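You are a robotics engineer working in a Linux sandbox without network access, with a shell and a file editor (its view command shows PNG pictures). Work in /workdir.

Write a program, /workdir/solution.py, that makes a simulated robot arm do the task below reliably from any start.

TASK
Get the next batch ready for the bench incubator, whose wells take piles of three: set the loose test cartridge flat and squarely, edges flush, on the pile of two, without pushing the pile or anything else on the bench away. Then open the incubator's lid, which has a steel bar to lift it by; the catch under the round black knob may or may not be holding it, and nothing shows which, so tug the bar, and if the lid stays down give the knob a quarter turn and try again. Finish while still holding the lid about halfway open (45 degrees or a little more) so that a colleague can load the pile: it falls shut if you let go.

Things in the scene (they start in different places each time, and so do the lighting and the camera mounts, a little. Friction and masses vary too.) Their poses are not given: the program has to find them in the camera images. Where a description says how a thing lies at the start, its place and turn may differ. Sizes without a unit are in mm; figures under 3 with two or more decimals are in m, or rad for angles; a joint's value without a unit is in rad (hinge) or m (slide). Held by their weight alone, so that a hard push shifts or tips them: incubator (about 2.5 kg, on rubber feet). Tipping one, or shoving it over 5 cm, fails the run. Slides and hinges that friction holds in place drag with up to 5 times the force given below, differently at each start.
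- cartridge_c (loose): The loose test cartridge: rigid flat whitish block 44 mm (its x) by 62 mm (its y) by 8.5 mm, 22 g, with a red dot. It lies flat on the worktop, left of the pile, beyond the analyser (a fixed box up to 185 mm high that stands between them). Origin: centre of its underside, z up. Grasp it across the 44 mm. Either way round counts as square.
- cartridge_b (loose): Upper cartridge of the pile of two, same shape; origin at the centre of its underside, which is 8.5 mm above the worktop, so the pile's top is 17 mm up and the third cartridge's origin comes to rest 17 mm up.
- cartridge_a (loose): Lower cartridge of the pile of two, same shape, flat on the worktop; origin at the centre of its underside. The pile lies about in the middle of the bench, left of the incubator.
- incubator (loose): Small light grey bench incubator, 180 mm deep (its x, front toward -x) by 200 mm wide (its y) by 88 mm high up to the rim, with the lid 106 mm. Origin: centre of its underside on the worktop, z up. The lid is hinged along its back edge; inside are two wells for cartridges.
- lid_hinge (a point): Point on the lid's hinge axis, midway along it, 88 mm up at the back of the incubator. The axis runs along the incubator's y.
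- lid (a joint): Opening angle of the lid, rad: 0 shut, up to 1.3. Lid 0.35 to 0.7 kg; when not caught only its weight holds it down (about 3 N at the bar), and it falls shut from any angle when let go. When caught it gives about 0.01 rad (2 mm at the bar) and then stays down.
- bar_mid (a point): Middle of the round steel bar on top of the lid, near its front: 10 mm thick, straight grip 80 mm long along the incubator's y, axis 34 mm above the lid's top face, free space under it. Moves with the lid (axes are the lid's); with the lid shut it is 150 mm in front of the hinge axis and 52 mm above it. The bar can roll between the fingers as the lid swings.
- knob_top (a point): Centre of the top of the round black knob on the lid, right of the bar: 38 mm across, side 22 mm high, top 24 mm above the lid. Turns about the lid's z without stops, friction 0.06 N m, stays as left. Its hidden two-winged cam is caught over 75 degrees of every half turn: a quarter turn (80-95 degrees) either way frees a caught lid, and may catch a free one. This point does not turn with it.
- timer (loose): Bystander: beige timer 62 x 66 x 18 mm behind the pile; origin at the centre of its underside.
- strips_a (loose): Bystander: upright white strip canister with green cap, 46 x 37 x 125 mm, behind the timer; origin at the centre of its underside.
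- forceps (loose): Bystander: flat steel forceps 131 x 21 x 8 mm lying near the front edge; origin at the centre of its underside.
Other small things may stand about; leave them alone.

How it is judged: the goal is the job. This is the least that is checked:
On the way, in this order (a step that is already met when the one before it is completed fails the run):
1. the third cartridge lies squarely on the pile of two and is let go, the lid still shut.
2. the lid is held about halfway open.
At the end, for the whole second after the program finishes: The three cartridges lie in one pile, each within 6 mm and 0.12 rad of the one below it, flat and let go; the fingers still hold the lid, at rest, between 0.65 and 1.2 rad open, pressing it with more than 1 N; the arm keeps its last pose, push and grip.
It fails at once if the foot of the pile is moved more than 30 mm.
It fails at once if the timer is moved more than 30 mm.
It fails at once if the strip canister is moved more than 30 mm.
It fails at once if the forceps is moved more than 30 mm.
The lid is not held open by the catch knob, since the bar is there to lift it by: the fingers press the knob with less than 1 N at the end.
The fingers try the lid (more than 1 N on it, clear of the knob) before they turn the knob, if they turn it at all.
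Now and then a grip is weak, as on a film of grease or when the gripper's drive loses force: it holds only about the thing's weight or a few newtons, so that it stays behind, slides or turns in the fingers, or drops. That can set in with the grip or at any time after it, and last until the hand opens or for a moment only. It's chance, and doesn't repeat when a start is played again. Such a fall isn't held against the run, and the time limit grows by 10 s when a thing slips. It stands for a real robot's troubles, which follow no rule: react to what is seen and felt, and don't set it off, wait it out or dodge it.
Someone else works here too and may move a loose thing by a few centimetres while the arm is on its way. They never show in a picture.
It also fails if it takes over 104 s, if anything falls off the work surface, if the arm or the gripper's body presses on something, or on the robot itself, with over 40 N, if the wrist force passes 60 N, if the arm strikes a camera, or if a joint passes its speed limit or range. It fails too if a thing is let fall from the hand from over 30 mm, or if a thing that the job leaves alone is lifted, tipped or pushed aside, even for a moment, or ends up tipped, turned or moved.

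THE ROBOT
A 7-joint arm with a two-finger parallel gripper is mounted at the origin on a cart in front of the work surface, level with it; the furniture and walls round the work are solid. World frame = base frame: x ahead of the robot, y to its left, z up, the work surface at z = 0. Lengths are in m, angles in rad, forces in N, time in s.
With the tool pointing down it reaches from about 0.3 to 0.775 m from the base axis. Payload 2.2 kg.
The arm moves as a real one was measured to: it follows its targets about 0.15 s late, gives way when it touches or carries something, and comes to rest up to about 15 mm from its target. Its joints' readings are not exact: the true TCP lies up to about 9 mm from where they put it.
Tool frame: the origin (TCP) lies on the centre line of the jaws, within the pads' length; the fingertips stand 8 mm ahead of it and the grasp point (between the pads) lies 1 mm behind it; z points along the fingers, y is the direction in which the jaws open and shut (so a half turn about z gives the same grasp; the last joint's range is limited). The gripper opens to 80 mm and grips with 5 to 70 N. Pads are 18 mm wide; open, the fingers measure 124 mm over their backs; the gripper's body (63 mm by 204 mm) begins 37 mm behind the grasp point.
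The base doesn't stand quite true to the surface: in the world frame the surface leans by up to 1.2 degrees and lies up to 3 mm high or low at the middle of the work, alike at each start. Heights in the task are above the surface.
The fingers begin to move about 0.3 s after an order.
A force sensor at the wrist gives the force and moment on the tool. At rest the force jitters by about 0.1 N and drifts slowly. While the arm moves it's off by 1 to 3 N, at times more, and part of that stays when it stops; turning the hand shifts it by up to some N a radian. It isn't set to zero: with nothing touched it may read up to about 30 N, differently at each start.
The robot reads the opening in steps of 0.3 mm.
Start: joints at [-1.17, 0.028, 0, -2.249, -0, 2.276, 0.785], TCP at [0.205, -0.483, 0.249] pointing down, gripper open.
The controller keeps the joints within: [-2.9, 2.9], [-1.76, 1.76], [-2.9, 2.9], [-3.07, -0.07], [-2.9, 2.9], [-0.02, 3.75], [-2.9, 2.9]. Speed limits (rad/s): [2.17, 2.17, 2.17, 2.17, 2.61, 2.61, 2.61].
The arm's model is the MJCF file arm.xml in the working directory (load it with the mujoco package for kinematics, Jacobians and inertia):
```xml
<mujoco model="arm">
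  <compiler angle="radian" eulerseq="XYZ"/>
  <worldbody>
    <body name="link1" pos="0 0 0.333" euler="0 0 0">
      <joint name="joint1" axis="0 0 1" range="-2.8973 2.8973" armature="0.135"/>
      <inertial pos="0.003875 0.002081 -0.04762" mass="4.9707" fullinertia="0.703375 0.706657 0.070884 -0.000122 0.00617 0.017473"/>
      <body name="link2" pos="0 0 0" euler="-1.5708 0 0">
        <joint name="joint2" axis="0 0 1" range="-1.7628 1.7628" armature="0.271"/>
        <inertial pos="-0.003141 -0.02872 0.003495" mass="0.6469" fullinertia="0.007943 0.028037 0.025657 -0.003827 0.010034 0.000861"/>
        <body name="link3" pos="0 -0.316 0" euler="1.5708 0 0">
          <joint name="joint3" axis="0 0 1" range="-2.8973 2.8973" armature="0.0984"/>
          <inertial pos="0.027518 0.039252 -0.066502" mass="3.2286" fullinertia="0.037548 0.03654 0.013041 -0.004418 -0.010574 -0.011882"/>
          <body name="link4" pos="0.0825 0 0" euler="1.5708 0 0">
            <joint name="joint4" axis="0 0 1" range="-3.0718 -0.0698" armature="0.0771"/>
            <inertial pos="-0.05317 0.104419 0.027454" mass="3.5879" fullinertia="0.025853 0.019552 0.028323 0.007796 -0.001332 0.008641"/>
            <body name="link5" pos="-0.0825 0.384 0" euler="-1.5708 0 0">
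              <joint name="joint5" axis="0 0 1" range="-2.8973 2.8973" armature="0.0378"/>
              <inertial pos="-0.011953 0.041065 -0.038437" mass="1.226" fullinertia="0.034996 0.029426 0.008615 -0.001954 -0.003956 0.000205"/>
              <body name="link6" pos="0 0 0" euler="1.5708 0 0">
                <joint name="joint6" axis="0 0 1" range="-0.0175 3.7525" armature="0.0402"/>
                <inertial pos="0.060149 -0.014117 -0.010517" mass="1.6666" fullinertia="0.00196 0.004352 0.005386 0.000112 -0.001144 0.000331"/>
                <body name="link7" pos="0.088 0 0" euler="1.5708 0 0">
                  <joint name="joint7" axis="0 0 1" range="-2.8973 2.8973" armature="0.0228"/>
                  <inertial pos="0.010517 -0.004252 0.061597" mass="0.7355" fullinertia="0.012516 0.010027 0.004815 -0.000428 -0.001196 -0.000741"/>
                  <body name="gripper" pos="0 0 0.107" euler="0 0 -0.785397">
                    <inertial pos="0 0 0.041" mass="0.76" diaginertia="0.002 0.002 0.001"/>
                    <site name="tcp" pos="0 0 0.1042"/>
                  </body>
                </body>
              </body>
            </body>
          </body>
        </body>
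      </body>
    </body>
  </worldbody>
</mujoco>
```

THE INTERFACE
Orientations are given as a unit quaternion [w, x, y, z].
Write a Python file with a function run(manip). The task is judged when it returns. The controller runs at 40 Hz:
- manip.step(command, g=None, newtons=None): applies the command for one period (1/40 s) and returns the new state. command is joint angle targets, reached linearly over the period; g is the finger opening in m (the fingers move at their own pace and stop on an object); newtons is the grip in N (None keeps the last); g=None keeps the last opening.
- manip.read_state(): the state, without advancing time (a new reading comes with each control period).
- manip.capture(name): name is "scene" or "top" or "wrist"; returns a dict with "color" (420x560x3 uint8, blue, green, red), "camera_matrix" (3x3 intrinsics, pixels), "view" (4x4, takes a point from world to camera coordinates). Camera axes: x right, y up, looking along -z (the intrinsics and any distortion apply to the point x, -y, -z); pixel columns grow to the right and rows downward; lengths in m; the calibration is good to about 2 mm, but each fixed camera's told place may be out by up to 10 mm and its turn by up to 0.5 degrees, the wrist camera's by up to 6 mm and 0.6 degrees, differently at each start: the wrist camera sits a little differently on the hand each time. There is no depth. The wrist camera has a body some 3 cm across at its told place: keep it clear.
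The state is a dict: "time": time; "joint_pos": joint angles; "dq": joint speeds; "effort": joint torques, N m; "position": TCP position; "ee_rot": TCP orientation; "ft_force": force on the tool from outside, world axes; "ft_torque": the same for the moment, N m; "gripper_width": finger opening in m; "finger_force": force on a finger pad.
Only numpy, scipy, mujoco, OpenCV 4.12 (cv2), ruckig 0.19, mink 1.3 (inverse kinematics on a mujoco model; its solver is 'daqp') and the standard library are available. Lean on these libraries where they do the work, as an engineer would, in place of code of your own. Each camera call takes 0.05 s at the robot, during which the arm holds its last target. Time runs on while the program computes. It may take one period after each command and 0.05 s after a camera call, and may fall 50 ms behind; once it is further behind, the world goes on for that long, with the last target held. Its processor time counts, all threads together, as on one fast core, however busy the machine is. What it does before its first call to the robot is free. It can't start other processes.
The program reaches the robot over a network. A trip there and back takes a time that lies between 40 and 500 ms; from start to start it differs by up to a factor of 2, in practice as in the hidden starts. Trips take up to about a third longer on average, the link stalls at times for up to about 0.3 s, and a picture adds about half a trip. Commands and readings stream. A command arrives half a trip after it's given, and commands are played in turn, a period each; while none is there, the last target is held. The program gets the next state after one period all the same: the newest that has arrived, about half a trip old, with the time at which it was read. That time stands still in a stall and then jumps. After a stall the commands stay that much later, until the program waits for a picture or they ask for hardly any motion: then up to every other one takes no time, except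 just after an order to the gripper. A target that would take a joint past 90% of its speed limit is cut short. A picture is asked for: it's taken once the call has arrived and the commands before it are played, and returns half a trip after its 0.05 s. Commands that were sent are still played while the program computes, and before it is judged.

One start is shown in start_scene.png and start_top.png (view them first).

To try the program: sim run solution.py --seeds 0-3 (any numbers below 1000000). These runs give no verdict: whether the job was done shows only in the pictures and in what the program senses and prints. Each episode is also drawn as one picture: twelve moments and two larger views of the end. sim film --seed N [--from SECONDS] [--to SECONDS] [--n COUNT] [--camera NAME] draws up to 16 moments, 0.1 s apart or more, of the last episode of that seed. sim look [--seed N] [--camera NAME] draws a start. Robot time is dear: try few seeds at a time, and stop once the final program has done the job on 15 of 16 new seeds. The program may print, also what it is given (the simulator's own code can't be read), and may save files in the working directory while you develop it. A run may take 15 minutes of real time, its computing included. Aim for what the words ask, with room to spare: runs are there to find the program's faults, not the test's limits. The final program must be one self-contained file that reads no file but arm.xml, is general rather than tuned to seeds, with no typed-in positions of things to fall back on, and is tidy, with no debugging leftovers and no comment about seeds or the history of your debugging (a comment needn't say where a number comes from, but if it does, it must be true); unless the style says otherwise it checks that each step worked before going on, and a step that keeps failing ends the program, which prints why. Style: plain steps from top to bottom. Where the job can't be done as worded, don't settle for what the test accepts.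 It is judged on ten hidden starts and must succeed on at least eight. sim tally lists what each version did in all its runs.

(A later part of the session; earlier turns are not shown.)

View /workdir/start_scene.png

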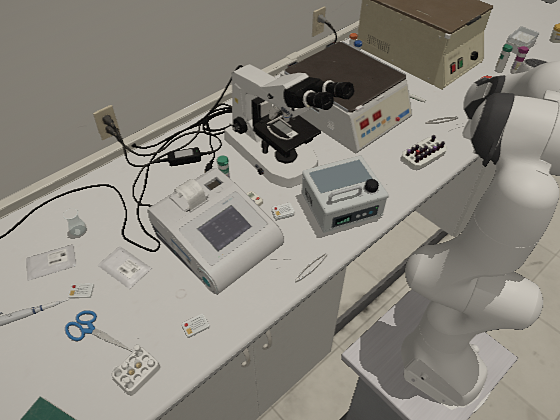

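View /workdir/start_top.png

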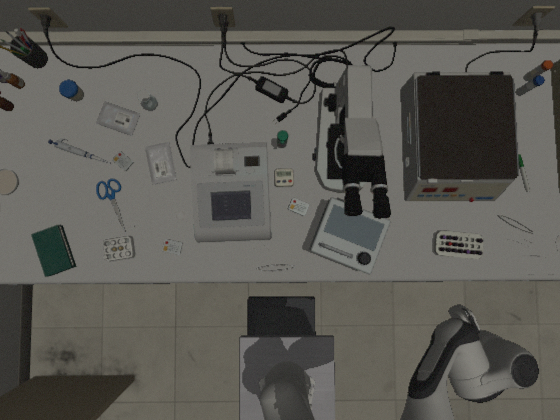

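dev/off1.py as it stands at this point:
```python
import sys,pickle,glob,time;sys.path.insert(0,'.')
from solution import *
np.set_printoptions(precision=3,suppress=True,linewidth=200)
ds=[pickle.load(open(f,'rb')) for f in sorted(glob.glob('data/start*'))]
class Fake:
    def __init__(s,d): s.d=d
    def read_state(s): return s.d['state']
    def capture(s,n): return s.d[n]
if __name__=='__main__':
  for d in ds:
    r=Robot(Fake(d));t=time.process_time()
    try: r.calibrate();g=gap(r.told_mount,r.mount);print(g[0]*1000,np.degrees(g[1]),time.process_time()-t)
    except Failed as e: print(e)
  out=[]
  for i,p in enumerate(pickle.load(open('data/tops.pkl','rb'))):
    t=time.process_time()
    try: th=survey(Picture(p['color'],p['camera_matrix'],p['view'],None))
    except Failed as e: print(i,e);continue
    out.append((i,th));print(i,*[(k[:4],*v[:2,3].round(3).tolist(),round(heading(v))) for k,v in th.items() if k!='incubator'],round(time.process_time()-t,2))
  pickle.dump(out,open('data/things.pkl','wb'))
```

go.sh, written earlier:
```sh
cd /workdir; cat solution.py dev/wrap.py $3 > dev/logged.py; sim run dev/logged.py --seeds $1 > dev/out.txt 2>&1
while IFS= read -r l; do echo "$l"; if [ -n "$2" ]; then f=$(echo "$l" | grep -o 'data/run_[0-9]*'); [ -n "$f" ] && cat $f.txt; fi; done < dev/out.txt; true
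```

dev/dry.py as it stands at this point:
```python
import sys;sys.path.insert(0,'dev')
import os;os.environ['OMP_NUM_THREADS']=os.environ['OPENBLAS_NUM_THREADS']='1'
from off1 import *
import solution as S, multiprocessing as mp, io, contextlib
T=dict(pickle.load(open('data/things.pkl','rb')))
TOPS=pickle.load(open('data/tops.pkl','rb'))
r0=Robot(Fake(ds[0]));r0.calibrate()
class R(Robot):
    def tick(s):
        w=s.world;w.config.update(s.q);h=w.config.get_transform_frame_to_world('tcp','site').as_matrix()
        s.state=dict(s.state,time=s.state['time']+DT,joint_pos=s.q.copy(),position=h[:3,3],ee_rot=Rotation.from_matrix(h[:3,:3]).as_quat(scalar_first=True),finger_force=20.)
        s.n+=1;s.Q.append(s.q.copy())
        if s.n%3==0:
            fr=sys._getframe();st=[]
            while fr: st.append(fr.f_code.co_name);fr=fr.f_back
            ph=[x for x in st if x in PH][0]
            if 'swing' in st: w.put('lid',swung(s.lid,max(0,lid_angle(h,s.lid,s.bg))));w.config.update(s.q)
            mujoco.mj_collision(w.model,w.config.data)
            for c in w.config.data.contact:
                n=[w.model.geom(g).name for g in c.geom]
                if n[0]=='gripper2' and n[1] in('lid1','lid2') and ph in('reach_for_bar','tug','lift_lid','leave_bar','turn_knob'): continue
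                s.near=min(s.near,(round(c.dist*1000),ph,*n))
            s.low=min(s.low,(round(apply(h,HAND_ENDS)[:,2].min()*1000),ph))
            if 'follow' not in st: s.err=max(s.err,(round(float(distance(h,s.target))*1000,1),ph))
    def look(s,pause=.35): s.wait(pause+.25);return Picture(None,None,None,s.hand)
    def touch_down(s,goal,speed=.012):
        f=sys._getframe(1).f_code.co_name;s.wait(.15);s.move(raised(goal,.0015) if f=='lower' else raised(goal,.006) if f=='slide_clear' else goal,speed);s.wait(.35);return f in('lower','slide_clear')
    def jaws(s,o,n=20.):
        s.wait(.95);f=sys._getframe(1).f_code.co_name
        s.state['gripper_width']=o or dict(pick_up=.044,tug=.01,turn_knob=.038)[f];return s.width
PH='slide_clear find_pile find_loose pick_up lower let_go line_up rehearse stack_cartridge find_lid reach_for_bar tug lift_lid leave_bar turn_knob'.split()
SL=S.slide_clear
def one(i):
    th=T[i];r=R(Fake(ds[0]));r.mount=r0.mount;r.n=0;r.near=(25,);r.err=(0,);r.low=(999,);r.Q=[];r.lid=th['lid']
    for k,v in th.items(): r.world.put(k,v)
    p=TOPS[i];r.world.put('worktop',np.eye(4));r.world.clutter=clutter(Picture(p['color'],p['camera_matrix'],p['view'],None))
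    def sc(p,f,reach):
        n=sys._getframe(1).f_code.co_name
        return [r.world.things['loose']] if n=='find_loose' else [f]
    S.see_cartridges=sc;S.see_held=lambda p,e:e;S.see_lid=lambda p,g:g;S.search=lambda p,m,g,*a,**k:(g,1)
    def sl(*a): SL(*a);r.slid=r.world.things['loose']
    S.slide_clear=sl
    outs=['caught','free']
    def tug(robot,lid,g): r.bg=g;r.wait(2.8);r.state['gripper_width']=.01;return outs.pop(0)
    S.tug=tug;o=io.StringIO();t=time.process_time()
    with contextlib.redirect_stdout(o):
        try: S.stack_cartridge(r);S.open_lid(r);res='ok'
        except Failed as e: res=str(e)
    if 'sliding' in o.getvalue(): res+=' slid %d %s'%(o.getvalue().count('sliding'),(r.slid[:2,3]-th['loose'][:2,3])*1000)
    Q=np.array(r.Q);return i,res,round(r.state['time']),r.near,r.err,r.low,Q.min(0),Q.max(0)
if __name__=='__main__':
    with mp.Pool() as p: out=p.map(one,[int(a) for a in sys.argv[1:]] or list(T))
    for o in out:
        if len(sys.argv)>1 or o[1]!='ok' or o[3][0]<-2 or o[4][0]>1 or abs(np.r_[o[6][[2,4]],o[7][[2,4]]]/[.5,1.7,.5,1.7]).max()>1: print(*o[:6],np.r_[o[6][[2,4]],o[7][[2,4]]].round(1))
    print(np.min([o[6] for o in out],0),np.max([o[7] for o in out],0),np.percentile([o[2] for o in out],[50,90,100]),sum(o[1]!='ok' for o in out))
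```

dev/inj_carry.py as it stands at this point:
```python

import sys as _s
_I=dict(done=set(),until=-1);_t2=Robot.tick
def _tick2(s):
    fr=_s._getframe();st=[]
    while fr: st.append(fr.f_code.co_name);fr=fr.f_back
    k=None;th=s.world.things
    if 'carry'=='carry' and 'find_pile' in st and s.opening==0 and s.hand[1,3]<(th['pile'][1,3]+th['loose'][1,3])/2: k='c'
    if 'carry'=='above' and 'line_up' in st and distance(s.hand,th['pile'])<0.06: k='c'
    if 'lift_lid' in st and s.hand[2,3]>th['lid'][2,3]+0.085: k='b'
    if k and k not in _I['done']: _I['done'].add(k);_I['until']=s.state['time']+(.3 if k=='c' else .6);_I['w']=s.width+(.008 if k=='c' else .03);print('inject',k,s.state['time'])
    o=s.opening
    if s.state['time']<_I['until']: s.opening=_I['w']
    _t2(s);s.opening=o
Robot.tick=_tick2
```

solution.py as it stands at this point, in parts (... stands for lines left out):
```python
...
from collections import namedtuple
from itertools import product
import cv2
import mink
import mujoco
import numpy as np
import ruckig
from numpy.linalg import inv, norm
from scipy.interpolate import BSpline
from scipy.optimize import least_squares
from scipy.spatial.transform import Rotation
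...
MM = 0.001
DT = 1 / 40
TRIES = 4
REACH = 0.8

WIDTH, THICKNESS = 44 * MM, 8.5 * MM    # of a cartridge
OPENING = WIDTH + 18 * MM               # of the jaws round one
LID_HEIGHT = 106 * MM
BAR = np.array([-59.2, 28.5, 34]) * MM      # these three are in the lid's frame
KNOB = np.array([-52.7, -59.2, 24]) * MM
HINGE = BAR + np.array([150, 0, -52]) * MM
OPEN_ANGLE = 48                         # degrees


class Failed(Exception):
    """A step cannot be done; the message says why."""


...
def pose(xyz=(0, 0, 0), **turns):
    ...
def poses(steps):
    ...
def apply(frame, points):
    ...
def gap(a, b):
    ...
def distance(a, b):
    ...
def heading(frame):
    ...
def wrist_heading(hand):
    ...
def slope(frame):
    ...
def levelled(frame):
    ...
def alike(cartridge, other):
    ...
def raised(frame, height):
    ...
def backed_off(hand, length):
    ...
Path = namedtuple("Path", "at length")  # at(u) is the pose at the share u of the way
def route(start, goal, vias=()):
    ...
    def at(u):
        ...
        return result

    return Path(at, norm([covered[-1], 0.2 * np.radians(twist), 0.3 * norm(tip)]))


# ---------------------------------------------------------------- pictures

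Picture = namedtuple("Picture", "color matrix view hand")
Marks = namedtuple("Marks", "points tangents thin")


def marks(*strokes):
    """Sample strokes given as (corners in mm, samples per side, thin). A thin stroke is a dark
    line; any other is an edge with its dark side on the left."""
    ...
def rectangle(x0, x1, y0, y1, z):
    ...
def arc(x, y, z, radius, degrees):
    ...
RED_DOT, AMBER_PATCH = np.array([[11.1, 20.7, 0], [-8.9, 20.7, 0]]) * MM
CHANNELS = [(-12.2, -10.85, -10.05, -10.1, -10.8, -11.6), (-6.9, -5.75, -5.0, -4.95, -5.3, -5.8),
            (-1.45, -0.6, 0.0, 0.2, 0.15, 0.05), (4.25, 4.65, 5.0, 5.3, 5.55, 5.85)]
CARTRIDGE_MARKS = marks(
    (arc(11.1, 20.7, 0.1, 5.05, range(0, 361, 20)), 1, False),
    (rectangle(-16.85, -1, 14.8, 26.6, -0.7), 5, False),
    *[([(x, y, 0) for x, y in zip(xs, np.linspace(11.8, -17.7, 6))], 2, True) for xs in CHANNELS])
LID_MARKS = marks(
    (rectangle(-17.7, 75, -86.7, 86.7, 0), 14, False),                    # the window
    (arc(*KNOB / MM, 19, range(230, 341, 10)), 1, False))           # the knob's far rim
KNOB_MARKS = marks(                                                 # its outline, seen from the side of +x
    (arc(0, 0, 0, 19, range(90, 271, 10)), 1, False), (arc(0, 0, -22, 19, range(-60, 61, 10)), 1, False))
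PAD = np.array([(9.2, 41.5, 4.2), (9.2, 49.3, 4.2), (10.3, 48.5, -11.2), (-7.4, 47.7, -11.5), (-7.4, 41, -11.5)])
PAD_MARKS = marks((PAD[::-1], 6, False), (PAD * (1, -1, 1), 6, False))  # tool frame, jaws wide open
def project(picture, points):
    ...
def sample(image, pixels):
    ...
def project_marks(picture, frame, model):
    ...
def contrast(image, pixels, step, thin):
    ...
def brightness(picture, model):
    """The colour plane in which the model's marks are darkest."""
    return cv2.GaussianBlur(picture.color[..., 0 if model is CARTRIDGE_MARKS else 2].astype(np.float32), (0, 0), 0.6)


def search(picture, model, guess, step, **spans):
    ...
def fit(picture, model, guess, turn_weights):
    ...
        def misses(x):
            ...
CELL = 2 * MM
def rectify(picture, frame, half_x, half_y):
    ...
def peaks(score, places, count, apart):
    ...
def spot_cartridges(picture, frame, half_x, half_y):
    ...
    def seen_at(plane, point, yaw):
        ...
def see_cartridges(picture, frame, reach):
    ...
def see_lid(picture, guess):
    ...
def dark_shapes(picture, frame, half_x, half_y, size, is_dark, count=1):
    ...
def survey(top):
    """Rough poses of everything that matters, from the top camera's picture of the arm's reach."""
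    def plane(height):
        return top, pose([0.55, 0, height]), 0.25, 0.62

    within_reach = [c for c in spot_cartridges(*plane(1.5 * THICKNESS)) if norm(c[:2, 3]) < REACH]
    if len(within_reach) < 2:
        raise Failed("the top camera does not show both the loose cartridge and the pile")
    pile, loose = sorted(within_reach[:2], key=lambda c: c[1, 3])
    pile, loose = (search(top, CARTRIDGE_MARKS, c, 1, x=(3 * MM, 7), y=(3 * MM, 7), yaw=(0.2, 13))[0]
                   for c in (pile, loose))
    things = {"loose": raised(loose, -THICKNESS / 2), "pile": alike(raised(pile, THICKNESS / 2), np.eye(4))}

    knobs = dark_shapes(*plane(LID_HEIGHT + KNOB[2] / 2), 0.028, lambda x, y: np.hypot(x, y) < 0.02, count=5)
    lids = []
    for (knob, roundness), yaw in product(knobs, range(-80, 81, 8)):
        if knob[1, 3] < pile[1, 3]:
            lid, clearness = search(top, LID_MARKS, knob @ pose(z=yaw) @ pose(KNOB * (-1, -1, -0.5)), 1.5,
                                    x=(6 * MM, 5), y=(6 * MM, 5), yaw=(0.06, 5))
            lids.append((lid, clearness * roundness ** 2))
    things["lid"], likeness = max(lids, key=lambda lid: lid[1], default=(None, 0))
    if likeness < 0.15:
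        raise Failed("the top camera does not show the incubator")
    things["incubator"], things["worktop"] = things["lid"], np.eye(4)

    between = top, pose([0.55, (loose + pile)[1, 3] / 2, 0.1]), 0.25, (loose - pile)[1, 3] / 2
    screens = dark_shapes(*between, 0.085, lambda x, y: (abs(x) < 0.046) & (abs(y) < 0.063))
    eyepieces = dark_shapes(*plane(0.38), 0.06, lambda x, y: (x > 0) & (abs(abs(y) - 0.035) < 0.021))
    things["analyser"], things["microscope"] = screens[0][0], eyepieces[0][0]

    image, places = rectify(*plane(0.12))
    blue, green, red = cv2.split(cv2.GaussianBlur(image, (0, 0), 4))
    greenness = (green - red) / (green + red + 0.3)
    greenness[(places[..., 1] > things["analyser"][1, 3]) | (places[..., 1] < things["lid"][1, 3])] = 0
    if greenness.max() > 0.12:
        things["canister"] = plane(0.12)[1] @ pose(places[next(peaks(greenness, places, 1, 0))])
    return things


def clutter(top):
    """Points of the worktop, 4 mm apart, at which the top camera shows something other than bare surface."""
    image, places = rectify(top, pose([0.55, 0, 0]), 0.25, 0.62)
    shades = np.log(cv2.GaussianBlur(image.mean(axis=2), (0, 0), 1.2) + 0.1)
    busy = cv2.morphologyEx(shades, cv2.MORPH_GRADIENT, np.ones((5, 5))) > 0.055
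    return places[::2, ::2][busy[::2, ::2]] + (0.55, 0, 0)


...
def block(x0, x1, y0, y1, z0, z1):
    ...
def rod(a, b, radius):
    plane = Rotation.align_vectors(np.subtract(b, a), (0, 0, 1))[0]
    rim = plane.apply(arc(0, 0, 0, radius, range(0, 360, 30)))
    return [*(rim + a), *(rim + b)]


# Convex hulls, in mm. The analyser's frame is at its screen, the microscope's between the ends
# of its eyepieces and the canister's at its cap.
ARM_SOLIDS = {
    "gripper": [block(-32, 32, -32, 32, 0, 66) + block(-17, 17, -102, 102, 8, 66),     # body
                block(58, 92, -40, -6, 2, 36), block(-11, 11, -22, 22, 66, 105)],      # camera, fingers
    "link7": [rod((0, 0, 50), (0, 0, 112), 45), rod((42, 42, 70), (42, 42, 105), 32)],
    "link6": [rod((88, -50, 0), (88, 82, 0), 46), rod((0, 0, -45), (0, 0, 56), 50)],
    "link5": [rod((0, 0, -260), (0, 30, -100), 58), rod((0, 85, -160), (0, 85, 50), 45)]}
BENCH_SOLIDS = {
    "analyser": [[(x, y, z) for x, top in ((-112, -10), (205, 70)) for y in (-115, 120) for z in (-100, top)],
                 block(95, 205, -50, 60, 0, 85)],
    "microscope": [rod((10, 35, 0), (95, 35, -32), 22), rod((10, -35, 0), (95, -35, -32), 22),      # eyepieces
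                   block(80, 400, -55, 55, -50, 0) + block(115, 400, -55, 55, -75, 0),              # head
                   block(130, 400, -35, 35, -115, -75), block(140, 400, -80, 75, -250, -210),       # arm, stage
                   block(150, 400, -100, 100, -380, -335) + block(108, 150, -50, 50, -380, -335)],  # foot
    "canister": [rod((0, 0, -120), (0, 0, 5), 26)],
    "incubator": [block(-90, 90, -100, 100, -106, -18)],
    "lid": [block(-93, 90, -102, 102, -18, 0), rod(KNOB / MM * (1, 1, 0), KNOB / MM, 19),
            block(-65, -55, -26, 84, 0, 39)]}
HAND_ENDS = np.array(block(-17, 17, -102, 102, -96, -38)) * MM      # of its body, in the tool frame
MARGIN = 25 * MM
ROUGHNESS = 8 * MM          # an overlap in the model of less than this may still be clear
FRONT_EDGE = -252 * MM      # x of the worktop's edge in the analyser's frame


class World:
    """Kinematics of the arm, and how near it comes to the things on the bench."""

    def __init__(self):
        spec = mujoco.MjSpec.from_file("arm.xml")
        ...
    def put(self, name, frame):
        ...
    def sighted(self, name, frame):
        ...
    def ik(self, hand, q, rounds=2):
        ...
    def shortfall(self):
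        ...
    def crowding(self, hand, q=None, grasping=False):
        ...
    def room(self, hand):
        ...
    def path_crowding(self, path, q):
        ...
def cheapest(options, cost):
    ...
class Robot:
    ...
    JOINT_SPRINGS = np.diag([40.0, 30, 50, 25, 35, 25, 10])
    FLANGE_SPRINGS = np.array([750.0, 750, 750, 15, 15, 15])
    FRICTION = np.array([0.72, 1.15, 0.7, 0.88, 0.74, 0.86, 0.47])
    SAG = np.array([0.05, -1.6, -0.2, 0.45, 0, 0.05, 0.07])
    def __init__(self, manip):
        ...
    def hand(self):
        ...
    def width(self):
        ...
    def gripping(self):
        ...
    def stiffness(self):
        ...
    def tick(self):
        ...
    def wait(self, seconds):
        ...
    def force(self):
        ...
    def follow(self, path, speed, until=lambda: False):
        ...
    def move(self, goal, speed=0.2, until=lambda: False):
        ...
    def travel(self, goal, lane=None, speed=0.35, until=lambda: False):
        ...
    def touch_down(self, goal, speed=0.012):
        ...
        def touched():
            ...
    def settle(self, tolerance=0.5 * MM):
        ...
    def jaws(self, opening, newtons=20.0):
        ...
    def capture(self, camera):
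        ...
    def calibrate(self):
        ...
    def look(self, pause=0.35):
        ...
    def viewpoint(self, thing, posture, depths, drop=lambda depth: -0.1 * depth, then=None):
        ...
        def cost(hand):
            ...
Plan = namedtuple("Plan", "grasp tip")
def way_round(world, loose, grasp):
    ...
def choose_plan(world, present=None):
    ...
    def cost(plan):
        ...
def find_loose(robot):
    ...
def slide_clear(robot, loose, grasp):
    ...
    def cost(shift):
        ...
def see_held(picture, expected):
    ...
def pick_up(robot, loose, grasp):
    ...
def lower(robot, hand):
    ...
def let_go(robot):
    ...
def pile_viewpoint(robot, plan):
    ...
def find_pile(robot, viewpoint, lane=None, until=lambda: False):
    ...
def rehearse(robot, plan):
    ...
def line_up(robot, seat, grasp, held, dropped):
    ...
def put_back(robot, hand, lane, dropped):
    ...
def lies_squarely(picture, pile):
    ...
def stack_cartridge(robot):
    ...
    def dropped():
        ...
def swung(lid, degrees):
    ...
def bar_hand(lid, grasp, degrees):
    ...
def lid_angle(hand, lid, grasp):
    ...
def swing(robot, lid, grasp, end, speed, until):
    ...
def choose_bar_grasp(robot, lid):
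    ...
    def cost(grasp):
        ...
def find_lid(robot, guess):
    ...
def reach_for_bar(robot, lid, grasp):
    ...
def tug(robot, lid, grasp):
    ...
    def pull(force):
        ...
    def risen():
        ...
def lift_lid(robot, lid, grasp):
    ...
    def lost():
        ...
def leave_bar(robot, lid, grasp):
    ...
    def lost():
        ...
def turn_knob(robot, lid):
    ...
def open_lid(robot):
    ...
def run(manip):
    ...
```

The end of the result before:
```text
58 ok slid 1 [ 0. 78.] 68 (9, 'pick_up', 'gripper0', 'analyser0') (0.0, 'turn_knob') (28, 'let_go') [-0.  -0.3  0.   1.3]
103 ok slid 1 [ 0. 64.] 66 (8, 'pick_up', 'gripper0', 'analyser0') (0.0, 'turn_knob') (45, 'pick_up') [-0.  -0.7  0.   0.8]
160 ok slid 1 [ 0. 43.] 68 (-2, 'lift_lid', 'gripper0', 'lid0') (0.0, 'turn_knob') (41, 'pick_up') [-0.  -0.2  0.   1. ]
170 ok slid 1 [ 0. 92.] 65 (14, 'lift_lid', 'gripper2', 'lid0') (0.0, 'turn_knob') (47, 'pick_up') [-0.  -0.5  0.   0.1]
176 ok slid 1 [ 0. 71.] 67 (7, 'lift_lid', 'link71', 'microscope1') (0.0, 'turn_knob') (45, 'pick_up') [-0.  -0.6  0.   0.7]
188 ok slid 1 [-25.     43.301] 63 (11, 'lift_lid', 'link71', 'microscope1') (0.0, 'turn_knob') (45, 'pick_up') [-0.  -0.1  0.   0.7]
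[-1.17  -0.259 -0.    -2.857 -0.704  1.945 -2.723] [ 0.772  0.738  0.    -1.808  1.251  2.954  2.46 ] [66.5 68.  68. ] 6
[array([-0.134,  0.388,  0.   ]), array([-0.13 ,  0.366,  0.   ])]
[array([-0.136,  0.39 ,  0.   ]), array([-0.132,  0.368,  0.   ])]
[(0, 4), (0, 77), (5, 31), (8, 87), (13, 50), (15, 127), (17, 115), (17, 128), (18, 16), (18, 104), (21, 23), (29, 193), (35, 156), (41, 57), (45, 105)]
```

```bash
cd /workdir && python3 - <<'E'
s=open('solution.py').read()
def rep(a,b,n=1):
    global s
    assert s.count(a)==n,(a,s.count(a));s=s.replace(a,b)
a=s.index('    image, places = rectify(*plane(0.12))');b=s.index('def clutter')
s=s[:a]+'''    def coloured(name, height, more, less, y_range):
        """Note the place where one colour plane most outweighs another, if it clearly does."""
        image, places = rectify(*plane(height))
        image, places = cv2.GaussianBlur(image, (0, 0), 4), apply(plane(height)[1], places)
        excess = (image[..., more] - image[..., less]) / (image[..., more] + image[..., less] + 0.3)
        excess *= (y_range[0] < places[..., 1]) & (places[..., 1] < y_range[1]) & (norm(places, axis=2) < 0.9)
        if excess.max() > 0.12:
            things[name] = pose(places[next(peaks(excess, places, 1, 0))])

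    coloured("canister", 0.12, GREEN, RED, (things["lid"][1, 3], things["analyser"][1, 3]))
    coloured("vials", 0.05, RED, BLUE, (loose[1, 3] + 0.04, REACH))
    return things


'''+s[b:]
rep('''Picture = namedtuple(''','''BLUE, GREEN, RED = range(3)
Picture = namedtuple(''')
rep("picture.color[..., 0 if model is CARTRIDGE_MARKS else 2].astype(np.float32), (0, 0), 0.6)","np.float32(picture.color[..., BLUE if model is CARTRIDGE_MARKS else RED]), (0, 0), 0.6)")
rep('''    "incubator": [block''','''    "vials": [rod((0, 0, -50), (0, 0, 6), 22)],
    "incubator": [block''')
rep("and the canister's at its cap.","and those of the canister and the rack's vials at their caps.")
open('solution.py','w').write(s)
E
cat > dev/off6.py <<'E'
import sys;sys.path.insert(0,'dev')
from off1 import *
old=dict(pickle.load(open('data/things.pkl','rb')));out=[];V=[]
for i,p in enumerate(pickle.load(open('data/tops.pkl','rb'))):
    th=survey(Picture(p['color'],p['camera_matrix'],p['view'],None));out.append((i,th))
    if ('canister' in th)!=('canister' in old[i]) or 'canister' in th and distance(th['canister'],old[i]['canister'])>.002: print(i,'canister differs')
    V.append((th['vials']-th['analyser'])[:2,3] if 'vials' in th else [9,9])
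V=np.array(V);m=np.median(V,0);print(m,[(i,v) for i,v in enumerate(V) if norm(v-m)>.015])
pickle.dump(out,open('data/things.pkl','wb'))
E
python3 dev/off6.py; python3 dev/dry.py 4 77 31 87 50 127
```

```text
[9. 9.] []
4 ok 56 (10, 'lift_lid', 'gripper1', 'microscope1') (0.0, 'turn_knob') (45, 'pick_up') [-0.  -0.5  0.   0.6]
77 ok 57 (14, 'lift_lid', 'gripper2', 'lid0') (0.0, 'turn_knob') (45, 'pick_up') [-0.  -0.8  0.   0.1]
31 ok 56 (14, 'lift_lid', 'gripper2', 'lid0') (0.0, 'turn_knob') (48, 'pick_up') [-0.  -0.   0.   0.1]
87 ok 56 (-2, 'lift_lid', 'gripper0', 'lid0') (0.0, 'turn_knob') (17, 'let_go') [-0.  -1.5  0.   1.1]
50 ok 59 (1, 'find_loose', 'gripper0', 'microscope4') (0.0, 'turn_knob') (36, 'pick_up') [-0.  -1.4  0.   0.2]
127 ok 55 (14, 'lift_lid', 'gripper2', 'lid0') (0.0, 'turn_knob') (41, 'pick_up') [-0.  -0.8  0.   0.1]
[-1.17  -0.202 -0.    -2.96  -1.533  2.096 -2.151] [ 0.954  0.761  0.    -1.786  1.097  2.903  1.23 ] [56. 58. 59.] 0
```

```bash
cd /workdir && cat > dev/t.py <<'E'
import sys;sys.path.insert(0,'dev')
from off1 import *
T=dict(pickle.load(open('data/things.pkl','rb')));print(sum('vials' in t for t in T.values()))
for i,p in enumerate(pickle.load(open('data/tops.pkl','rb'))[:14]):
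    pic=Picture(p['color'],p['camera_matrix'],p['view'],None);im,pl=rectify(pic,pose([.55,0,.05]),.25,.62);pl=pl+(.55,0,0);im=cv2.GaussianBlur(im,(0,0),4)
    e=(im[...,2]-im[...,0])/(im[...,2]+im[...,0]+.3);e*=(pl[...,1]>T[i]['loose'][1,3]+.04)&(norm(pl,axis=2)<.9)
    print([((pl[c]-T[i]['analyser'][:3,3])[:2],round(float(e[c]),3)) for c in peaks(e,pl,2,.04)])
E
python3 dev/t.py
```

```text
0
[(array([-0.132,  0.369]), 0.045), (array([-0.27 ,  0.329]), 0.037)]
[(array([-0.134,  0.368]), 0.042), (array([-0.28 ,  0.294]), 0.036)]
[(array([-0.294,  0.34 ]), 0.034), (array([-0.294,  0.274]), 0.034)]
[(array([-0.134,  0.366]), 0.041), (array([-0.286,  0.448]), 0.035)]
[(array([-0.132,  0.368]), 0.043), (array([0.   , 0.382]), 0.036)]
[(array([-0.132,  0.383]), 0.044), (array([-0.252,  0.283]), 0.017)]
[(array([-0.136,  0.365]), 0.045), (array([-0.286,  0.275]), 0.032)]
[(array([-0.138,  0.384]), 0.034), (array([-0.288,  0.226]), 0.02)]
[(array([-0.136,  0.386]), 0.036), (array([-0.298,  0.364]), 0.016)]
[(array([0.002, 0.386]), 0.036), (array([-0.134,  0.37 ]), 0.031)]
[(array([-0.136,  0.387]), 0.039), (array([-0.286,  0.383]), 0.034)]
[(array([-0.136,  0.369]), 0.05), (array([-0.274,  0.291]), 0.04)]
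[(array([-0.136,  0.386]), 0.042), (array([-0.288,  0.25 ]), 0.03)]
[(array([-0.134,  0.386]), 0.037), (array([-0.294,  0.338]), 0.036)]
```

```bash
cd /workdir && cat > dev/t.py <<'E'
import sys;sys.path.insert(0,'dev')
from off1 import *
T=dict(pickle.load(open('data/things.pkl','rb')));V=[]
for i,p in enumerate(pickle.load(open('data/tops.pkl','rb'))):
    pic=Picture(p['color'],p['camera_matrix'],p['view'],None);a=T[i]['analyser']
    r=dark_shapes(pic,pose([.55,a[1,3]+.33,.05]),.15,.13,.036,lambda x,y:np.hypot(x,abs(y)-.011)<.011,2)
    V.append([*(r[0][0]-a)[:2,3],r[0][1],r[1][1]])
V=np.array(V);m=np.median(V,0);print(m,V[:,2].min(),V[:,3].max(),[(i,v) for i,v in enumerate(V) if norm((v-m)[:2])>.012][:10])
E
python3 dev/t.py
```

```text
[0.086 0.246 0.469 0.425] 0.3888068199157715 0.5195013880729675 [(0, array([0.042, 0.406, 0.418, 0.396])), (1, array([-0.136,  0.376,  0.464,  0.442])), (3, array([0.038, 0.404, 0.452, 0.404])), (4, array([-0.132,  0.376,  0.428,  0.419])), (5, array([-0.01 ,  0.226,  0.509,  0.438])), (6, array([-0.138,  0.376,  0.427,  0.423])), (7, array([-0.136,  0.376,  0.43 ,  0.381])), (8, array([0.09 , 0.222, 0.527, 0.455])), (9, array([-0.15 ,  0.26 ,  0.463,  0.417])), (10, array([-0.134,  0.378,  0.453,  0.422]))]
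```

```bash
cd /workdir && cat > dev/t.py <<'E'
import sys;sys.path.insert(0,'dev')
from off1 import *
T=dict(pickle.load(open('data/things.pkl','rb')));tops=pickle.load(open('data/tops.pkl','rb'))
for sg in (2,3):
  V=[]
  for i,p in enumerate(tops):
    pic=Picture(p['color'],p['camera_matrix'],p['view'],None);im,pl=rectify(pic,pose([.55,0,.05]),.25,.62);pl=pl+(.55,0,0);im=cv2.GaussianBlur(im,(0,0),sg)
    e=(im[...,2]-im[...,0])/(im[...,2]+im[...,0]+.3);e*=(pl[...,1]>T[i]['loose'][1,3]+.04)&(norm(pl,axis=2)<.9)&(pl[...,0]>T[i]['analyser'][0,3]-.22)
    c,d=peaks(e,pl,2,.04);V.append([*(pl[c]-T[i]['analyser'][:3,3])[:2],e[c],e[d]])
  V=np.array(V);m=np.median(V,0);bad=[(i,v) for i,v in enumerate(V) if norm((v-m)[:2])>.028];print(sg,m,V[:,2].min(),V[:,3].max(),len(bad),bad[:6])
E
python3 dev/t.py
```

```text
2 [-0.134  0.37   0.108  0.013] 0.052520085126161575 0.06984785199165344 0 []
3 [-0.134  0.385  0.063  0.011] 0.033461764454841614 0.05183413624763489 0 []
```

```bash
cd /workdir && python3 - <<'E'
s=open('solution.py').read()
a=s.index('    def coloured(');b=s.index('def clutter')
s=s[:a]+'''    def coloured(name, height, more, less, least, y_from, y_to):
        """Note the place on the bench where one colour plane most outweighs another, if it clearly does."""
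        image, places = rectify(*plane(height))
        image, places = cv2.GaussianBlur(image, (0, 0), 4), apply(plane(height)[1], places)
        x, y = places[..., 0], places[..., 1]
        inside = (x > things["analyser"][0, 3] + FRONT_EDGE + 0.03) & (y_from < y) & (y < y_to)
        excess = inside * (image[..., more] - image[..., less]) / (image[..., more] + image[..., less] + 0.3)
        if excess.max() > least:
            things[name] = pose(places[next(peaks(excess, places, 1, 0))])

    coloured("canister", 0.12, GREEN, RED, 0.12, things["lid"][1, 3], things["analyser"][1, 3])
    coloured("vials", 0.05, RED, BLUE, 0.02, loose[1, 3] + 0.04, loose[1, 3] + 0.18)
    return things


'''+s[b:]
s=s.replace("FRONT_EDGE = -252 * MM      # x of the worktop's edge in the analyser's frame\n","")
s=s.replace("OPEN_ANGLE = 48 ","FRONT_EDGE = -252 * MM                  # x of the worktop's edge, from the analyser's screen\nOPEN_ANGLE = 48 ")
open('solution.py','w').write(s)
E
cat > dev/off6.py <<'E'
import sys;sys.path.insert(0,'dev')
from off1 import *
old=dict(pickle.load(open('data/things.pkl','rb')));out=[];V={}
for i,p in enumerate(pickle.load(open('data/tops.pkl','rb'))):
    th=survey(Picture(p['color'],p['camera_matrix'],p['view'],None));out.append((i,th))
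    if ('canister' in th)!=('canister' in old[i]) or 'canister' in th and distance(th['canister'],old[i]['canister'])>.002: print(i,'canister differs')
    v=(th['vials']-th['analyser'])[:2,3] if 'vials' in th else None;d=(th['loose']-th['analyser'])[:2,3]
    if v is None and norm(d-(-.134,.377))<.15 or v is not None and norm(v-(-.134,.377))>.018: print(i,v,d)
pickle.dump(out,open('data/things.pkl','wb'));print(sum('vials' in t for _,t in out))
E
python3 dev/off6.py; python3 dev/dry.py 4 77 31 87 50 127
```

```text
0 [0.166 0.387] [-0.099  0.217]
1 [0.162 0.388] [-0.039  0.254]
2 [0.166 0.388] [-0.135  0.231]
3 [0.162 0.388] [-0.076  0.266]
4 [0.164 0.384] [-0.193  0.287]
5 [0.166 0.383] [-0.007  0.228]
8 [0.164 0.386] [-0.05   0.297]
9 [0.164 0.388] [-0.146  0.258]
11 [0.16  0.387] [-0.174  0.25 ]
13 [0.166 0.388] [-0.036  0.254]
14 [0.166 0.386] [-0.129  0.224]
16 [0.166 0.386] [-0.163  0.247]
18 [0.164 0.385] [-0.09   0.241]
20 [0.164 0.384] [-0.067  0.24 ]
23 [0.164 0.387] [-0.203  0.279]
26 [0.166 0.385] [-0.05   0.281]
28 [0.166 0.384] [-0.193  0.207]
29 [0.164 0.386] [-0.136  0.245]
31 [0.168 0.384] [-0.203  0.296]
32 [0.166 0.384] [-0.093  0.248]
33 [0.164 0.386] [-0.111  0.248]
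35 [0.164 0.387] [-0.054  0.291]
36 [0.166 0.387] [-0.191  0.259]
37 [0.164 0.386] [-0.121  0.213]
40 [0.166 0.385] [-0.072  0.252]
41 [0.168 0.386] [-0.125  0.263]
42 [0.166 0.382] [-0.147  0.202]
43 [0.168 0.387] [-0.093  0.251]
44 [0.166 0.387] [-0.04   0.289]
45 [0.17  0.377] [0.008 0.198]
46 [0.166 0.387] [-0.149  0.222]
47 [-0.178  0.344] [-0.16  0.17]
48 [0.17  0.378] [-0.157  0.199]
49 [0.164 0.385] [-0.042  0.214]
50 [0.166 0.382] [-0.175  0.24 ]
54 [0.168 0.384] [-0.116  0.226]
56 [0.166 0.384] [-0.028  0.257]
57 [0.168 0.385] [-0.178  0.251]
62 [0.164 0.383] [-0.17  0.21]
65 [0.166 0.385] [0.01  0.225]
66 [0.166 0.388] [-0.127  0.216]
68 [0.164 0.385] [-0.079  0.216]
69 [0.168 0.384] [-0.206  0.276]
70 [0.166 0.386] [-0.108  0.229]
71 [0.164 0.386] [-0.089  0.212]
72 [0.164 0.383] [-0.086  0.224]
74 [0.168 0.383] [-0.094  0.221]
75 [0.164 0.386] [-0.169  0.257]
76 [0.166 0.387] [-0.056  0.235]
77 [0.164 0.385] [-0.187  0.286]
78 [0.164 0.383] [-0.114  0.231]
79 [0.166 0.384] [-0.064  0.223]
80 [0.166 0.382] [-0.014  0.203]
82 [0.168 0.386] [-0.049  0.26 ]
83 [0.164 0.386] [-0.177  0.257]
84 [0.164 0.386] [-0.148  0.245]
87 [0.164 0.386] [-0.163  0.259]
88 [0.166 0.386] [-0.171  0.227]
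89 [0.166 0.384] [-0.08   0.235]
90 [0.164 0.383] [-0.059  0.236]
91 [0.166 0.385] [-0.069  0.255]
92 [0.164 0.385] [-0.201  0.251]
93 [0.166 0.388] [-0.147  0.233]
94 [0.168 0.388] [-0.026  0.228]
96 [0.164 0.384] [-0.194  0.22 ]
98 [0.164 0.383] [-0.152  0.23 ]
99 [0.164 0.386] [-0.043  0.22 ]
100 [0.166 0.387] [-0.098  0.272]
101 [0.166 0.384] [-0.08   0.272]
102 [0.166 0.383] [-0.061  0.228]
103 [-0.19   0.169] [-0.189  0.127]
104 [0.166 0.387] [-0.2    0.269]
105 [0.166 0.385] [-0.145  0.207]
106 [0.166 0.384] [-0.179  0.222]
107 [0.166 0.384] [-0.118  0.263]
108 [0.166 0.385] [-0.049  0.231]
109 [0.166 0.384] [-0.015  0.247]
110 [0.178 0.373] [-0.173  0.194]
111 [0.164 0.384] [-0.188  0.233]
113 [0.164 0.385] [-0.059  0.271]
114 [0.164 0.385] [-0.074  0.257]
115 [0.166 0.386] [-0.203  0.282]
116 [0.172 0.373] [-0.101  0.194]
118 [0.168 0.388] [-0.091  0.216]
119 [0.164 0.386] [-0.051  0.217]
120 [0.166 0.386] [-0.134  0.264]
121 [0.166 0.385] [-0.022  0.252]
122 [0.164 0.383] [-0.072  0.276]
125 [0.166 0.384] [-0.13   0.223]
126 [0.166 0.385] [-0.152  0.218]
127 [0.164 0.385] [-0.164  0.247]
128 [0.166 0.387] [-0.174  0.268]
131 [0.166 0.388] [-0.148  0.241]
132 [0.166 0.387] [-0.108  0.248]
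133 [0.168 0.385] [-0.083  0.27 ]
134 [0.164 0.388] [-0.091  0.253]
136 [0.164 0.385] [-0.011  0.252]
137 [0.168 0.386] [-0.095  0.24 ]
138 [0.168 0.379] [0.015 0.2  ]
140 [0.164 0.385] [-0.15   0.228]
141 [0.166 0.383] [-0.044  0.232]
142 [-0.036  0.183] [-0.203  0.105]
145 [0.164 0.385] [-0.058  0.22 ]
146 [0.166 0.384] [-0.017  0.218]
148 [0.166 0.388] [-0.077  0.266]
151 [0.164 0.387] [-0.179  0.273]
152 [0.164 0.388] [0.007 0.218]
153 [0.166 0.385] [-0.076  0.251]
154 [0.168 0.377] [-0.185  0.198]
155 [0.166 0.389] [-0.113  0.244]
156 [0.166 0.388] [-0.197  0.275]
157 [0.166 0.387] [-0.207  0.23 ]
158 [0.166 0.382] [-0.172  0.25 ]
159 [0.164 0.385] [-0.052  0.225]
162 [0.166 0.387] [-0.057  0.245]
165 [0.166 0.387] [-0.028  0.236]
166 [0.03  0.272] [-0.086  0.186]
167 [0.092 0.227] [-0.163  0.159]
168 [0.164 0.384] [-0.085  0.244]
171 [0.166 0.387] [-0.094  0.276]
172 [0.166 0.384] [-0.033  0.274]
173 [0.166 0.386] [-0.11   0.244]
176 [0.178 0.205] [-0.195  0.106]
177 [0.166 0.387] [-0.171  0.265]
179 [0.164 0.387] [-0.063  0.281]
180 [0.166 0.383] [-0.105  0.275]
181 [0.168 0.383] [-0.166  0.209]
182 [0.166 0.384] [-0.083  0.241]
183 [0.178 0.373] [-0.125  0.194]
184 [0.164 0.386] [-0.16   0.216]
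185 [0.166 0.384] [-0.099  0.208]
186 [0.166 0.386] [-0.162  0.258]
187 [0.166 0.381] [-0.005  0.203]
189 [0.168 0.386] [-0.137  0.245]
191 [0.166 0.386] [-0.024  0.239]
192 [0.164 0.386] [-0.03   0.245]
193 [0.164 0.384] [-0.172  0.256]
157
4 ok 56 (10, 'lift_lid', 'gripper1', 'microscope1') (0.0, 'turn_knob') (45, 'pick_up') [-0.  -0.5  0.   0.6]
77 ok 57 (14, 'lift_lid', 'gripper2', 'lid0') (0.0, 'turn_knob') (45, 'pick_up') [-0.  -0.8  0.   0.1]
31 ok 56 (14, 'lift_lid', 'gripper2', 'lid0') (0.0, 'turn_knob') (48, 'pick_up') [-0.  -0.   0.   0.1]
87 ok 56 (-2, 'lift_lid', 'gripper0', 'lid0') (0.0, 'turn_knob') (17, 'let_go') [-0.  -1.5  0.   1.1]
50 ok 59 (1, 'find_loose', 'gripper0', 'microscope4') (0.0, 'turn_knob') (36, 'pick_up') [-0.  -1.4  0.   0.2]
127 ok 55 (14, 'lift_lid', 'gripper2', 'lid0') (0.0, 'turn_knob') (41, 'pick_up') [-0.  -0.8  0.   0.1]
[-1.17  -0.202 -0.    -2.96  -1.533  2.096 -2.151] [ 0.954  0.761  0.    -1.786  1.097  2.903  1.23 ] [56. 58. 59.] 0
```

```bash
cd /workdir && python3 - <<'E'
s=open('solution.py').read()
def rep(a,b,n=1):
    global s
    assert s.count(a)==n,(a,s.count(a));s=s.replace(a,b)
rep("cv2.GaussianBlur(image, (0, 0), 4), apply","cv2.GaussianBlur(image, (0, 0), 3), apply")
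rep("+ 0.03) & (y_from < y) & (y < y_to)","+ 0.03) & (np.hypot(x, y) < 0.88) & (y_from < y) & (y < y_to)")
rep("0.02, loose[1, 3] + 0.04, loose[1, 3] + 0.18)","0.028, loose[1, 3] + 0.045, REACH)")
open('solution.py','w').write(s)
E
git -C /workdir status >/dev/null 2>&1; python3 dev/off6.py | head -30; python3 dev/dry.py 4 77 31 87 50 127
```

```text
0 canister differs
1 canister differs
3 canister differs
5 canister differs
6 canister differs
9 canister differs
11 canister differs
12 canister differs
19 canister differs
20 canister differs
22 canister differs
24 canister differs
26 canister differs
29 canister differs
30 canister differs
31 canister differs
36 canister differs
37 canister differs
38 canister differs
42 canister differs
43 canister differs
44 canister differs
45 canister differs
46 canister differs
47 canister differs
48 canister differs
49 canister differs
50 canister differs
52 canister differs
54 canister differs
4 ok 58 (5, 'pick_up', 'gripper0', 'vials0') (0.0, 'turn_knob') (41, 'pick_up') [-0.  -0.6  0.   0.7]
77 ok 57 (9, 'pick_up', 'gripper0', 'vials0') (0.0, 'turn_knob') (41, 'pick_up') [-0.  -0.   0.   0.8]
31 ok 56 (14, 'lift_lid', 'gripper2', 'lid0') (0.0, 'turn_knob') (45, 'pick_up') [-0.  -0.1  0.   0.5]
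87 ok 57 (-2, 'lift_lid', 'gripper0', 'lid0') (0.0, 'turn_knob') (17, 'let_go') [-0.  -1.5  0.   1.1]
50 ok 61 (1, 'find_loose', 'gripper0', 'microscope4') (0.0, 'turn_knob') (36, 'pick_up') [-0.  -1.3  0.   0.9]
127 ok 57 (14, 'lift_lid', 'gripper2', 'lid0') (0.0, 'turn_knob') (41, 'pick_up') [-0.  -0.8  0.   0.6]
[-1.17  -0.162 -0.    -2.945 -1.533  1.736 -2.151] [ 0.868  0.781  0.    -1.668  1.097  2.903  1.83 ] [57.  59.5 61. ] 0
```

```bash
cd /workdir && sed -i 's/cv2.GaussianBlur(image, (0, 0), 3), apply/cv2.GaussianBlur(image, (0, 0), 4), apply/; s/0.028, loose\[1, 3\] + 0.045/0.022, loose[1, 3] + 0.045/' solution.py; python3 dev/off6.py > dev/o.txt; grep -v "canister differs" dev/o.txt; python3 - <<'E'
import pickle
T=pickle.load(open('/workdir/data/things.pkl','rb'));print(sum('canister' in t for _,t in T))
E
F="travel\|settle\|jaws\|choose\|rehearse\|calib"
sed -i "s/s.hand\[1,3\]<(th\['pile'\]\[1,3\]+th\['loose'\]\[1,3\])\/2/s.hand[1,3]<0.27/" dev/inj_carry.py
sed -i "s/else .03)/else .06)/; s/else .6);/else 1.0);/" dev/inj_carry.py
bash dev/go.sh 401,402,405 v dev/inj_carry.py | grep -v "$F"
```

```text
9 [0.002 0.386] [-0.146  0.258]
39 [-0.002  0.38 ] [-0.176  0.134]
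166 [0.03  0.272] [-0.086  0.186]
191 [0.    0.384] [-0.024  0.239]
194
188
seed 401: ran (90.06 s, 1.99 s of it while the program computed)
  peaks (forces smoothed over 0.04 s; joint_speed as a share of its limit): {'wrist_N': 18.62, 'joint_speed': 0.65}; upsets: ['cartridge_c was moved 19 mm at 8.4 s']
  printed:
    inject c 20.0667
    the cartridge slipped out of the fingers; fetching it
    the hand has no room round the cartridge; sliding it clear
    the hand has no room round the cartridge; sliding it clear
    the cartridge lies 0.4 mm and 0.1 degrees off the pile
    inject b 73.1
    the bar slipped out of the fingers; trying again
    holding the lid at 47 degrees
    log data/run_1799224984197
  0.3 p1 survey loose[[519.  404.2   8.5] [ 0.   0.  11.9]] pile[[429.    4.5  17. ] [ 0.   0.  13.8]] lid[[ 501.3 -195.9  106. ] [ 0.   0.  -6.3]] 
  4.6 p2 see_cartridges [[437.7   4.   22.3] [ 0.   0.  14.9]] 
  6.3 p3 see_cartridges [[437.6   2.8  23.2] [-0. -0. 15.]] 
  9.7 p4 see_cartridges [[544.  387.9  12.3] [ 0.  -0.   9.3]] 
 13.4 p8 see_cartridges [[541.5 388.7  14.1] [-0.  -0.   9.6]] 
 16.4 p10 touch_down False err [-1.  -0.9  0.5] [-1.3  3.3  0.5] F [ 0.3  0.  -0.1] w 61.9 ff 0.0
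 18.3 p11 see_held [[ 0.5 -0.2  2.9] [165.6   0.1  90.5]] 
 18.3 p11 pick_up [[ 0.5 -0.2  2.9] [165.6   0.1  90.5]] 
 25.0 p12 see_cartridges [[409.4 125.4  17.9] [ 5.4 -7.7 12. ]] 
 29.6 p13 touch_down True err [-0.6 -1.7  5.9] [-1.9  4.8 -2.7] F [-1.4 -0.4  5.3] w 12.1 ff 2.7
 31.4 p13 slide_clear None 
 33.5 p14 see_cartridges [[390.  121.7  10.4] [ 0.  -0.  25.7]] [[441.2   3.6  23.3] [ 0.  -0.  14.7]] 
 37.5 p15 touch_down True err [-0.2 -1.4  6.2] [-2.7  3.  -1. ] F [-1.8 -0.3  5.3] w 12.1 ff 2.8
 39.5 p15 slide_clear None 
 41.2 p16 see_cartridges [[362.3 121.8  12.2] [ 0.   0.  28.7]] [[441.1   4.9  24.3] [-0.  -0.  15.1]] 
 43.0 p17 see_cartridges [[361.1 121.8  13.1] [-0.  -0.  28.9]] 
 47.5 p21 touch_down False err [-0.2 -0.4 -0.1] [ 1.2  3.1 -1.6] F [-0.2 -0.2  0.3] w 61.9 ff 0.0
 49.5 p22 see_held [[ 0.4 -0.   2. ] [166.4   0.   90.1]] 
 49.5 p22 pick_up [[ 0.4 -0.   2. ] [166.4   0.   90.1]] 
 51.6 p23 see_cartridges [[437.7   3.6  22.1] [ 0.   0.  14.9]] 
 53.3 p24 see_held [[ 0.4 -0.   2. ] [166.4   0.   90.1]] 
 56.4 p28 see_held [[ 0.5 -0.   1.9] [166.4   0.   90. ]] 
 58.0 p28 touch_down True err [-0.2  0.   2.6] [ 1.4 -0.5 -0.3] F [-0.2 -0.3  2.8] w 43.6 ff 30.0
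 61.0 p29 see_cartridges [[438.1   3.4  30.6] [-0.   0.  14.9]] 
 63.4 p30 see_lid [[ 508.6 -201.1  116.7] [-1.1 -0.3 -5. ]] 
 68.8 p35 reach_for_bar [[ 512.6 -201.5  116.7] [ 0.  0. -5.]] 
 71.9 p35 tug free err [-6.5  0.9 -8.5] [ 5.7 12.4 -1.6] F [-2.4  0.  -5.7] w 9.3 ff 20.0
 74.7 p35 lift_lid False err [-1.1  1.1 -0.1] [ 1.8 -0.9  0.7] F [ 0.1 -0.1 -0.3] w 58.5 ff 0.0
 79.2 p36 see_lid [[ 508.4 -201.8  116.3] [-1.1 -0.3 -5. ]] 
 82.5 p38 reach_for_bar [[ 512.9 -202.2  116.3] [ 0.  0. -5.]] 
 85.4 p38 tug free err [-6.1  0.6 -8.7] [ 5.8 12.8 -1.6] F [-1.8 -1.3 -5.4] w 9.3 ff 20.0
 88.7 p38 lift_lid True err [-8.5 -0.8  2.3] [-5.3 15.8 -7.6] F [-5.6 -0.7  3.1] w 9.3 ff 19.9
seed 402: ran (90.51 s, 2.08 s of it while the program computed)
  peaks (forces smoothed over 0.04 s; joint_speed as a share of its limit): {'wrist_N': 17.46, 'joint_speed': 0.64}; upsets: ['cartridge_c was moved 20 mm at 9.0 s']
  printed:
    inject c 20.325
    the cartridge slipped out of the fingers; fetching it
    the hand has no room round the cartridge; sliding it clear
    the cartridge lies 1.1 mm and 0.0 degrees off the pile
    inject b 71.2083
    the bar slipped out of the fingers; trying again
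    holding the lid at 48 degrees
    log data/run_1799224982056
  0.4 p1 survey loose[[517.1 419.9   8.5] [ 0.   0.  34.3]] pile[[558.1 -63.4  17. ] [ 0.   0.  -6.2]] lid[[ 462.2 -285.5  106. ] [  0.    0.  -30.3]] 
  4.7 p2 see_cartridges [[574.6 -74.   25. ] [-0.  -0.  -5.4]] 
  6.4 p3 see_cartridges [[572.9 -73.4  25.7] [-0.  -0.  -5.3]] 
 10.7 p4 see_cartridges [[536.9 433.1  12.1] [-0.  -0.  34.4]] 
 13.8 p7 see_cartridges [[534.8 434.6  14.2] [-0.  -0.  34.6]] 
 16.2 p8 touch_down False err [-0.4 -0.8  0.2] [-1.   0.5 -0.1] F [ 0.1 -0.3  0.4] w 61.9 ff 0.0
 18.2 p9 see_held [[-7.1 -0.3  1.1] [178.    0.   90.3]] 
 18.2 p9 pick_up [[-7.1 -0.3  1.1] [178.    0.   90.3]] 
 25.5 p10 see_cartridges [[416.6 120.9  13. ] [ 0.   0.  37.3]] 
 31.6 p13 touch_down True err [ 0.3 -0.6  5.9] [-0.5 -1.3  1. ] F [-1.7 -0.8  6. ] w 12.1 ff 2.9
 35.0 p13 slide_clear None 
 36.8 p14 see_cartridges [[368.3 207.   11.8] [ 0.  0. 37.]] 
 40.6 p18 see_cartridges [[366.3 209.5  13.6] [-0.  -0.  37.2]] 
 45.1 p22 touch_down False err [-0.1 -0.  -0.2] [-0.2  0.2 -0.2] F [-0.1 -0.3  0.5] w 61.9 ff 0.0
 47.1 p23 see_held [[-7.4 -0.2  0.2] [178.6   0.   90.4]] 
 47.1 p23 pick_up [[-7.4 -0.2  0.2] [178.6   0.   90.4]] 
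 50.6 p24 see_cartridges [[574.4 -74.8  24.4] [ 0.  -0.  -5.4]] 
 52.4 p25 see_held [[-7.5 -0.2  0.7] [179.3   0.   90.3]] 
 55.1 p28 see_held [[-7.6 -0.2  0.7] [178.9   0.   90.3]] 
 56.8 p28 touch_down True err [-1.   0.2  2.9] [ 0.   0.1 -0.6] F [-0.4  0.3  2.4] w 43.6 ff 30.0
 59.8 p29 see_cartridges [[573.5 -75.5  33.1] [ 0.  -0.  -5.3]] 
 62.5 p30 see_lid [[ 475.5 -299.1  117.6] [ -0.6  -0.8 -27. ]] 
 66.9 p34 reach_for_bar [[ 475.5 -299.1  117.6] [  0.   0. -27.]] 
 69.9 p34 tug free err [ -5.1   1.9 -10.2] [10.2 15.5  0.3] F [-2.3  0.6 -5.4] w 9.3 ff 20.0
 72.7 p34 lift_lid False err [-2.4  0.7 -4.8] [6.4 9.1 1.1] F [-3.1  1.5 -1.9] w 69.2 ff 1.5
 77.6 p35 see_lid [[ 475.2 -299.9  117.2] [ -0.5  -0.4 -27.1]] 
 82.6 p40 reach_for_bar [[ 476.1 -300.3  117.2] [  0.    0.  -27.1]] 
 85.8 p40 tug free err [-6.4  2.9 -8.8] [ 8.9 15.   1.2] F [-2.8  0.4 -5.1] w 9.3 ff 20.0
 89.1 p40 lift_lid True err [-7.7  1.3  4. ] [ 4.3 10.7 -0. ] F [-7.2  1.7  5.3] w 9.3 ff 20.0
seed 405: ran (13.95 s, 3.12 s of it while the program computed)
  peaks (forces smoothed over 0.04 s; joint_speed as a share of its limit): {'wrist_N': 10.31, 'joint_speed': 0.51}
  printed:
    stopped: something keeps the arm from its target
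    log data/run_1799224914206
  0.4 p1 survey loose[[501.5 367.3   8.5] [ 0.   0.  43.8]] pile[[597.  -98.2  17. ] [  0.    0.  -11.9]] lid[[ 429.9 -247.3  106. ] [ 0.   0.  -6.3]] 
  5.1 p2 see_cartridges [[602.  -80.8  25.9] [ -0.   -0.  -11.4]] 
  7.9 p3 see_cartridges [[605.2 -82.8  27.9] [ -0.   -0.  -11.4]] 
seed 401 drawn, picture: /workdir/pics/film_43_401.png
seed 402 drawn, picture: /workdir/pics/film_43_402.png
seed 405 drawn, picture: /workdir/pics/film_43_405.png
3 run
```

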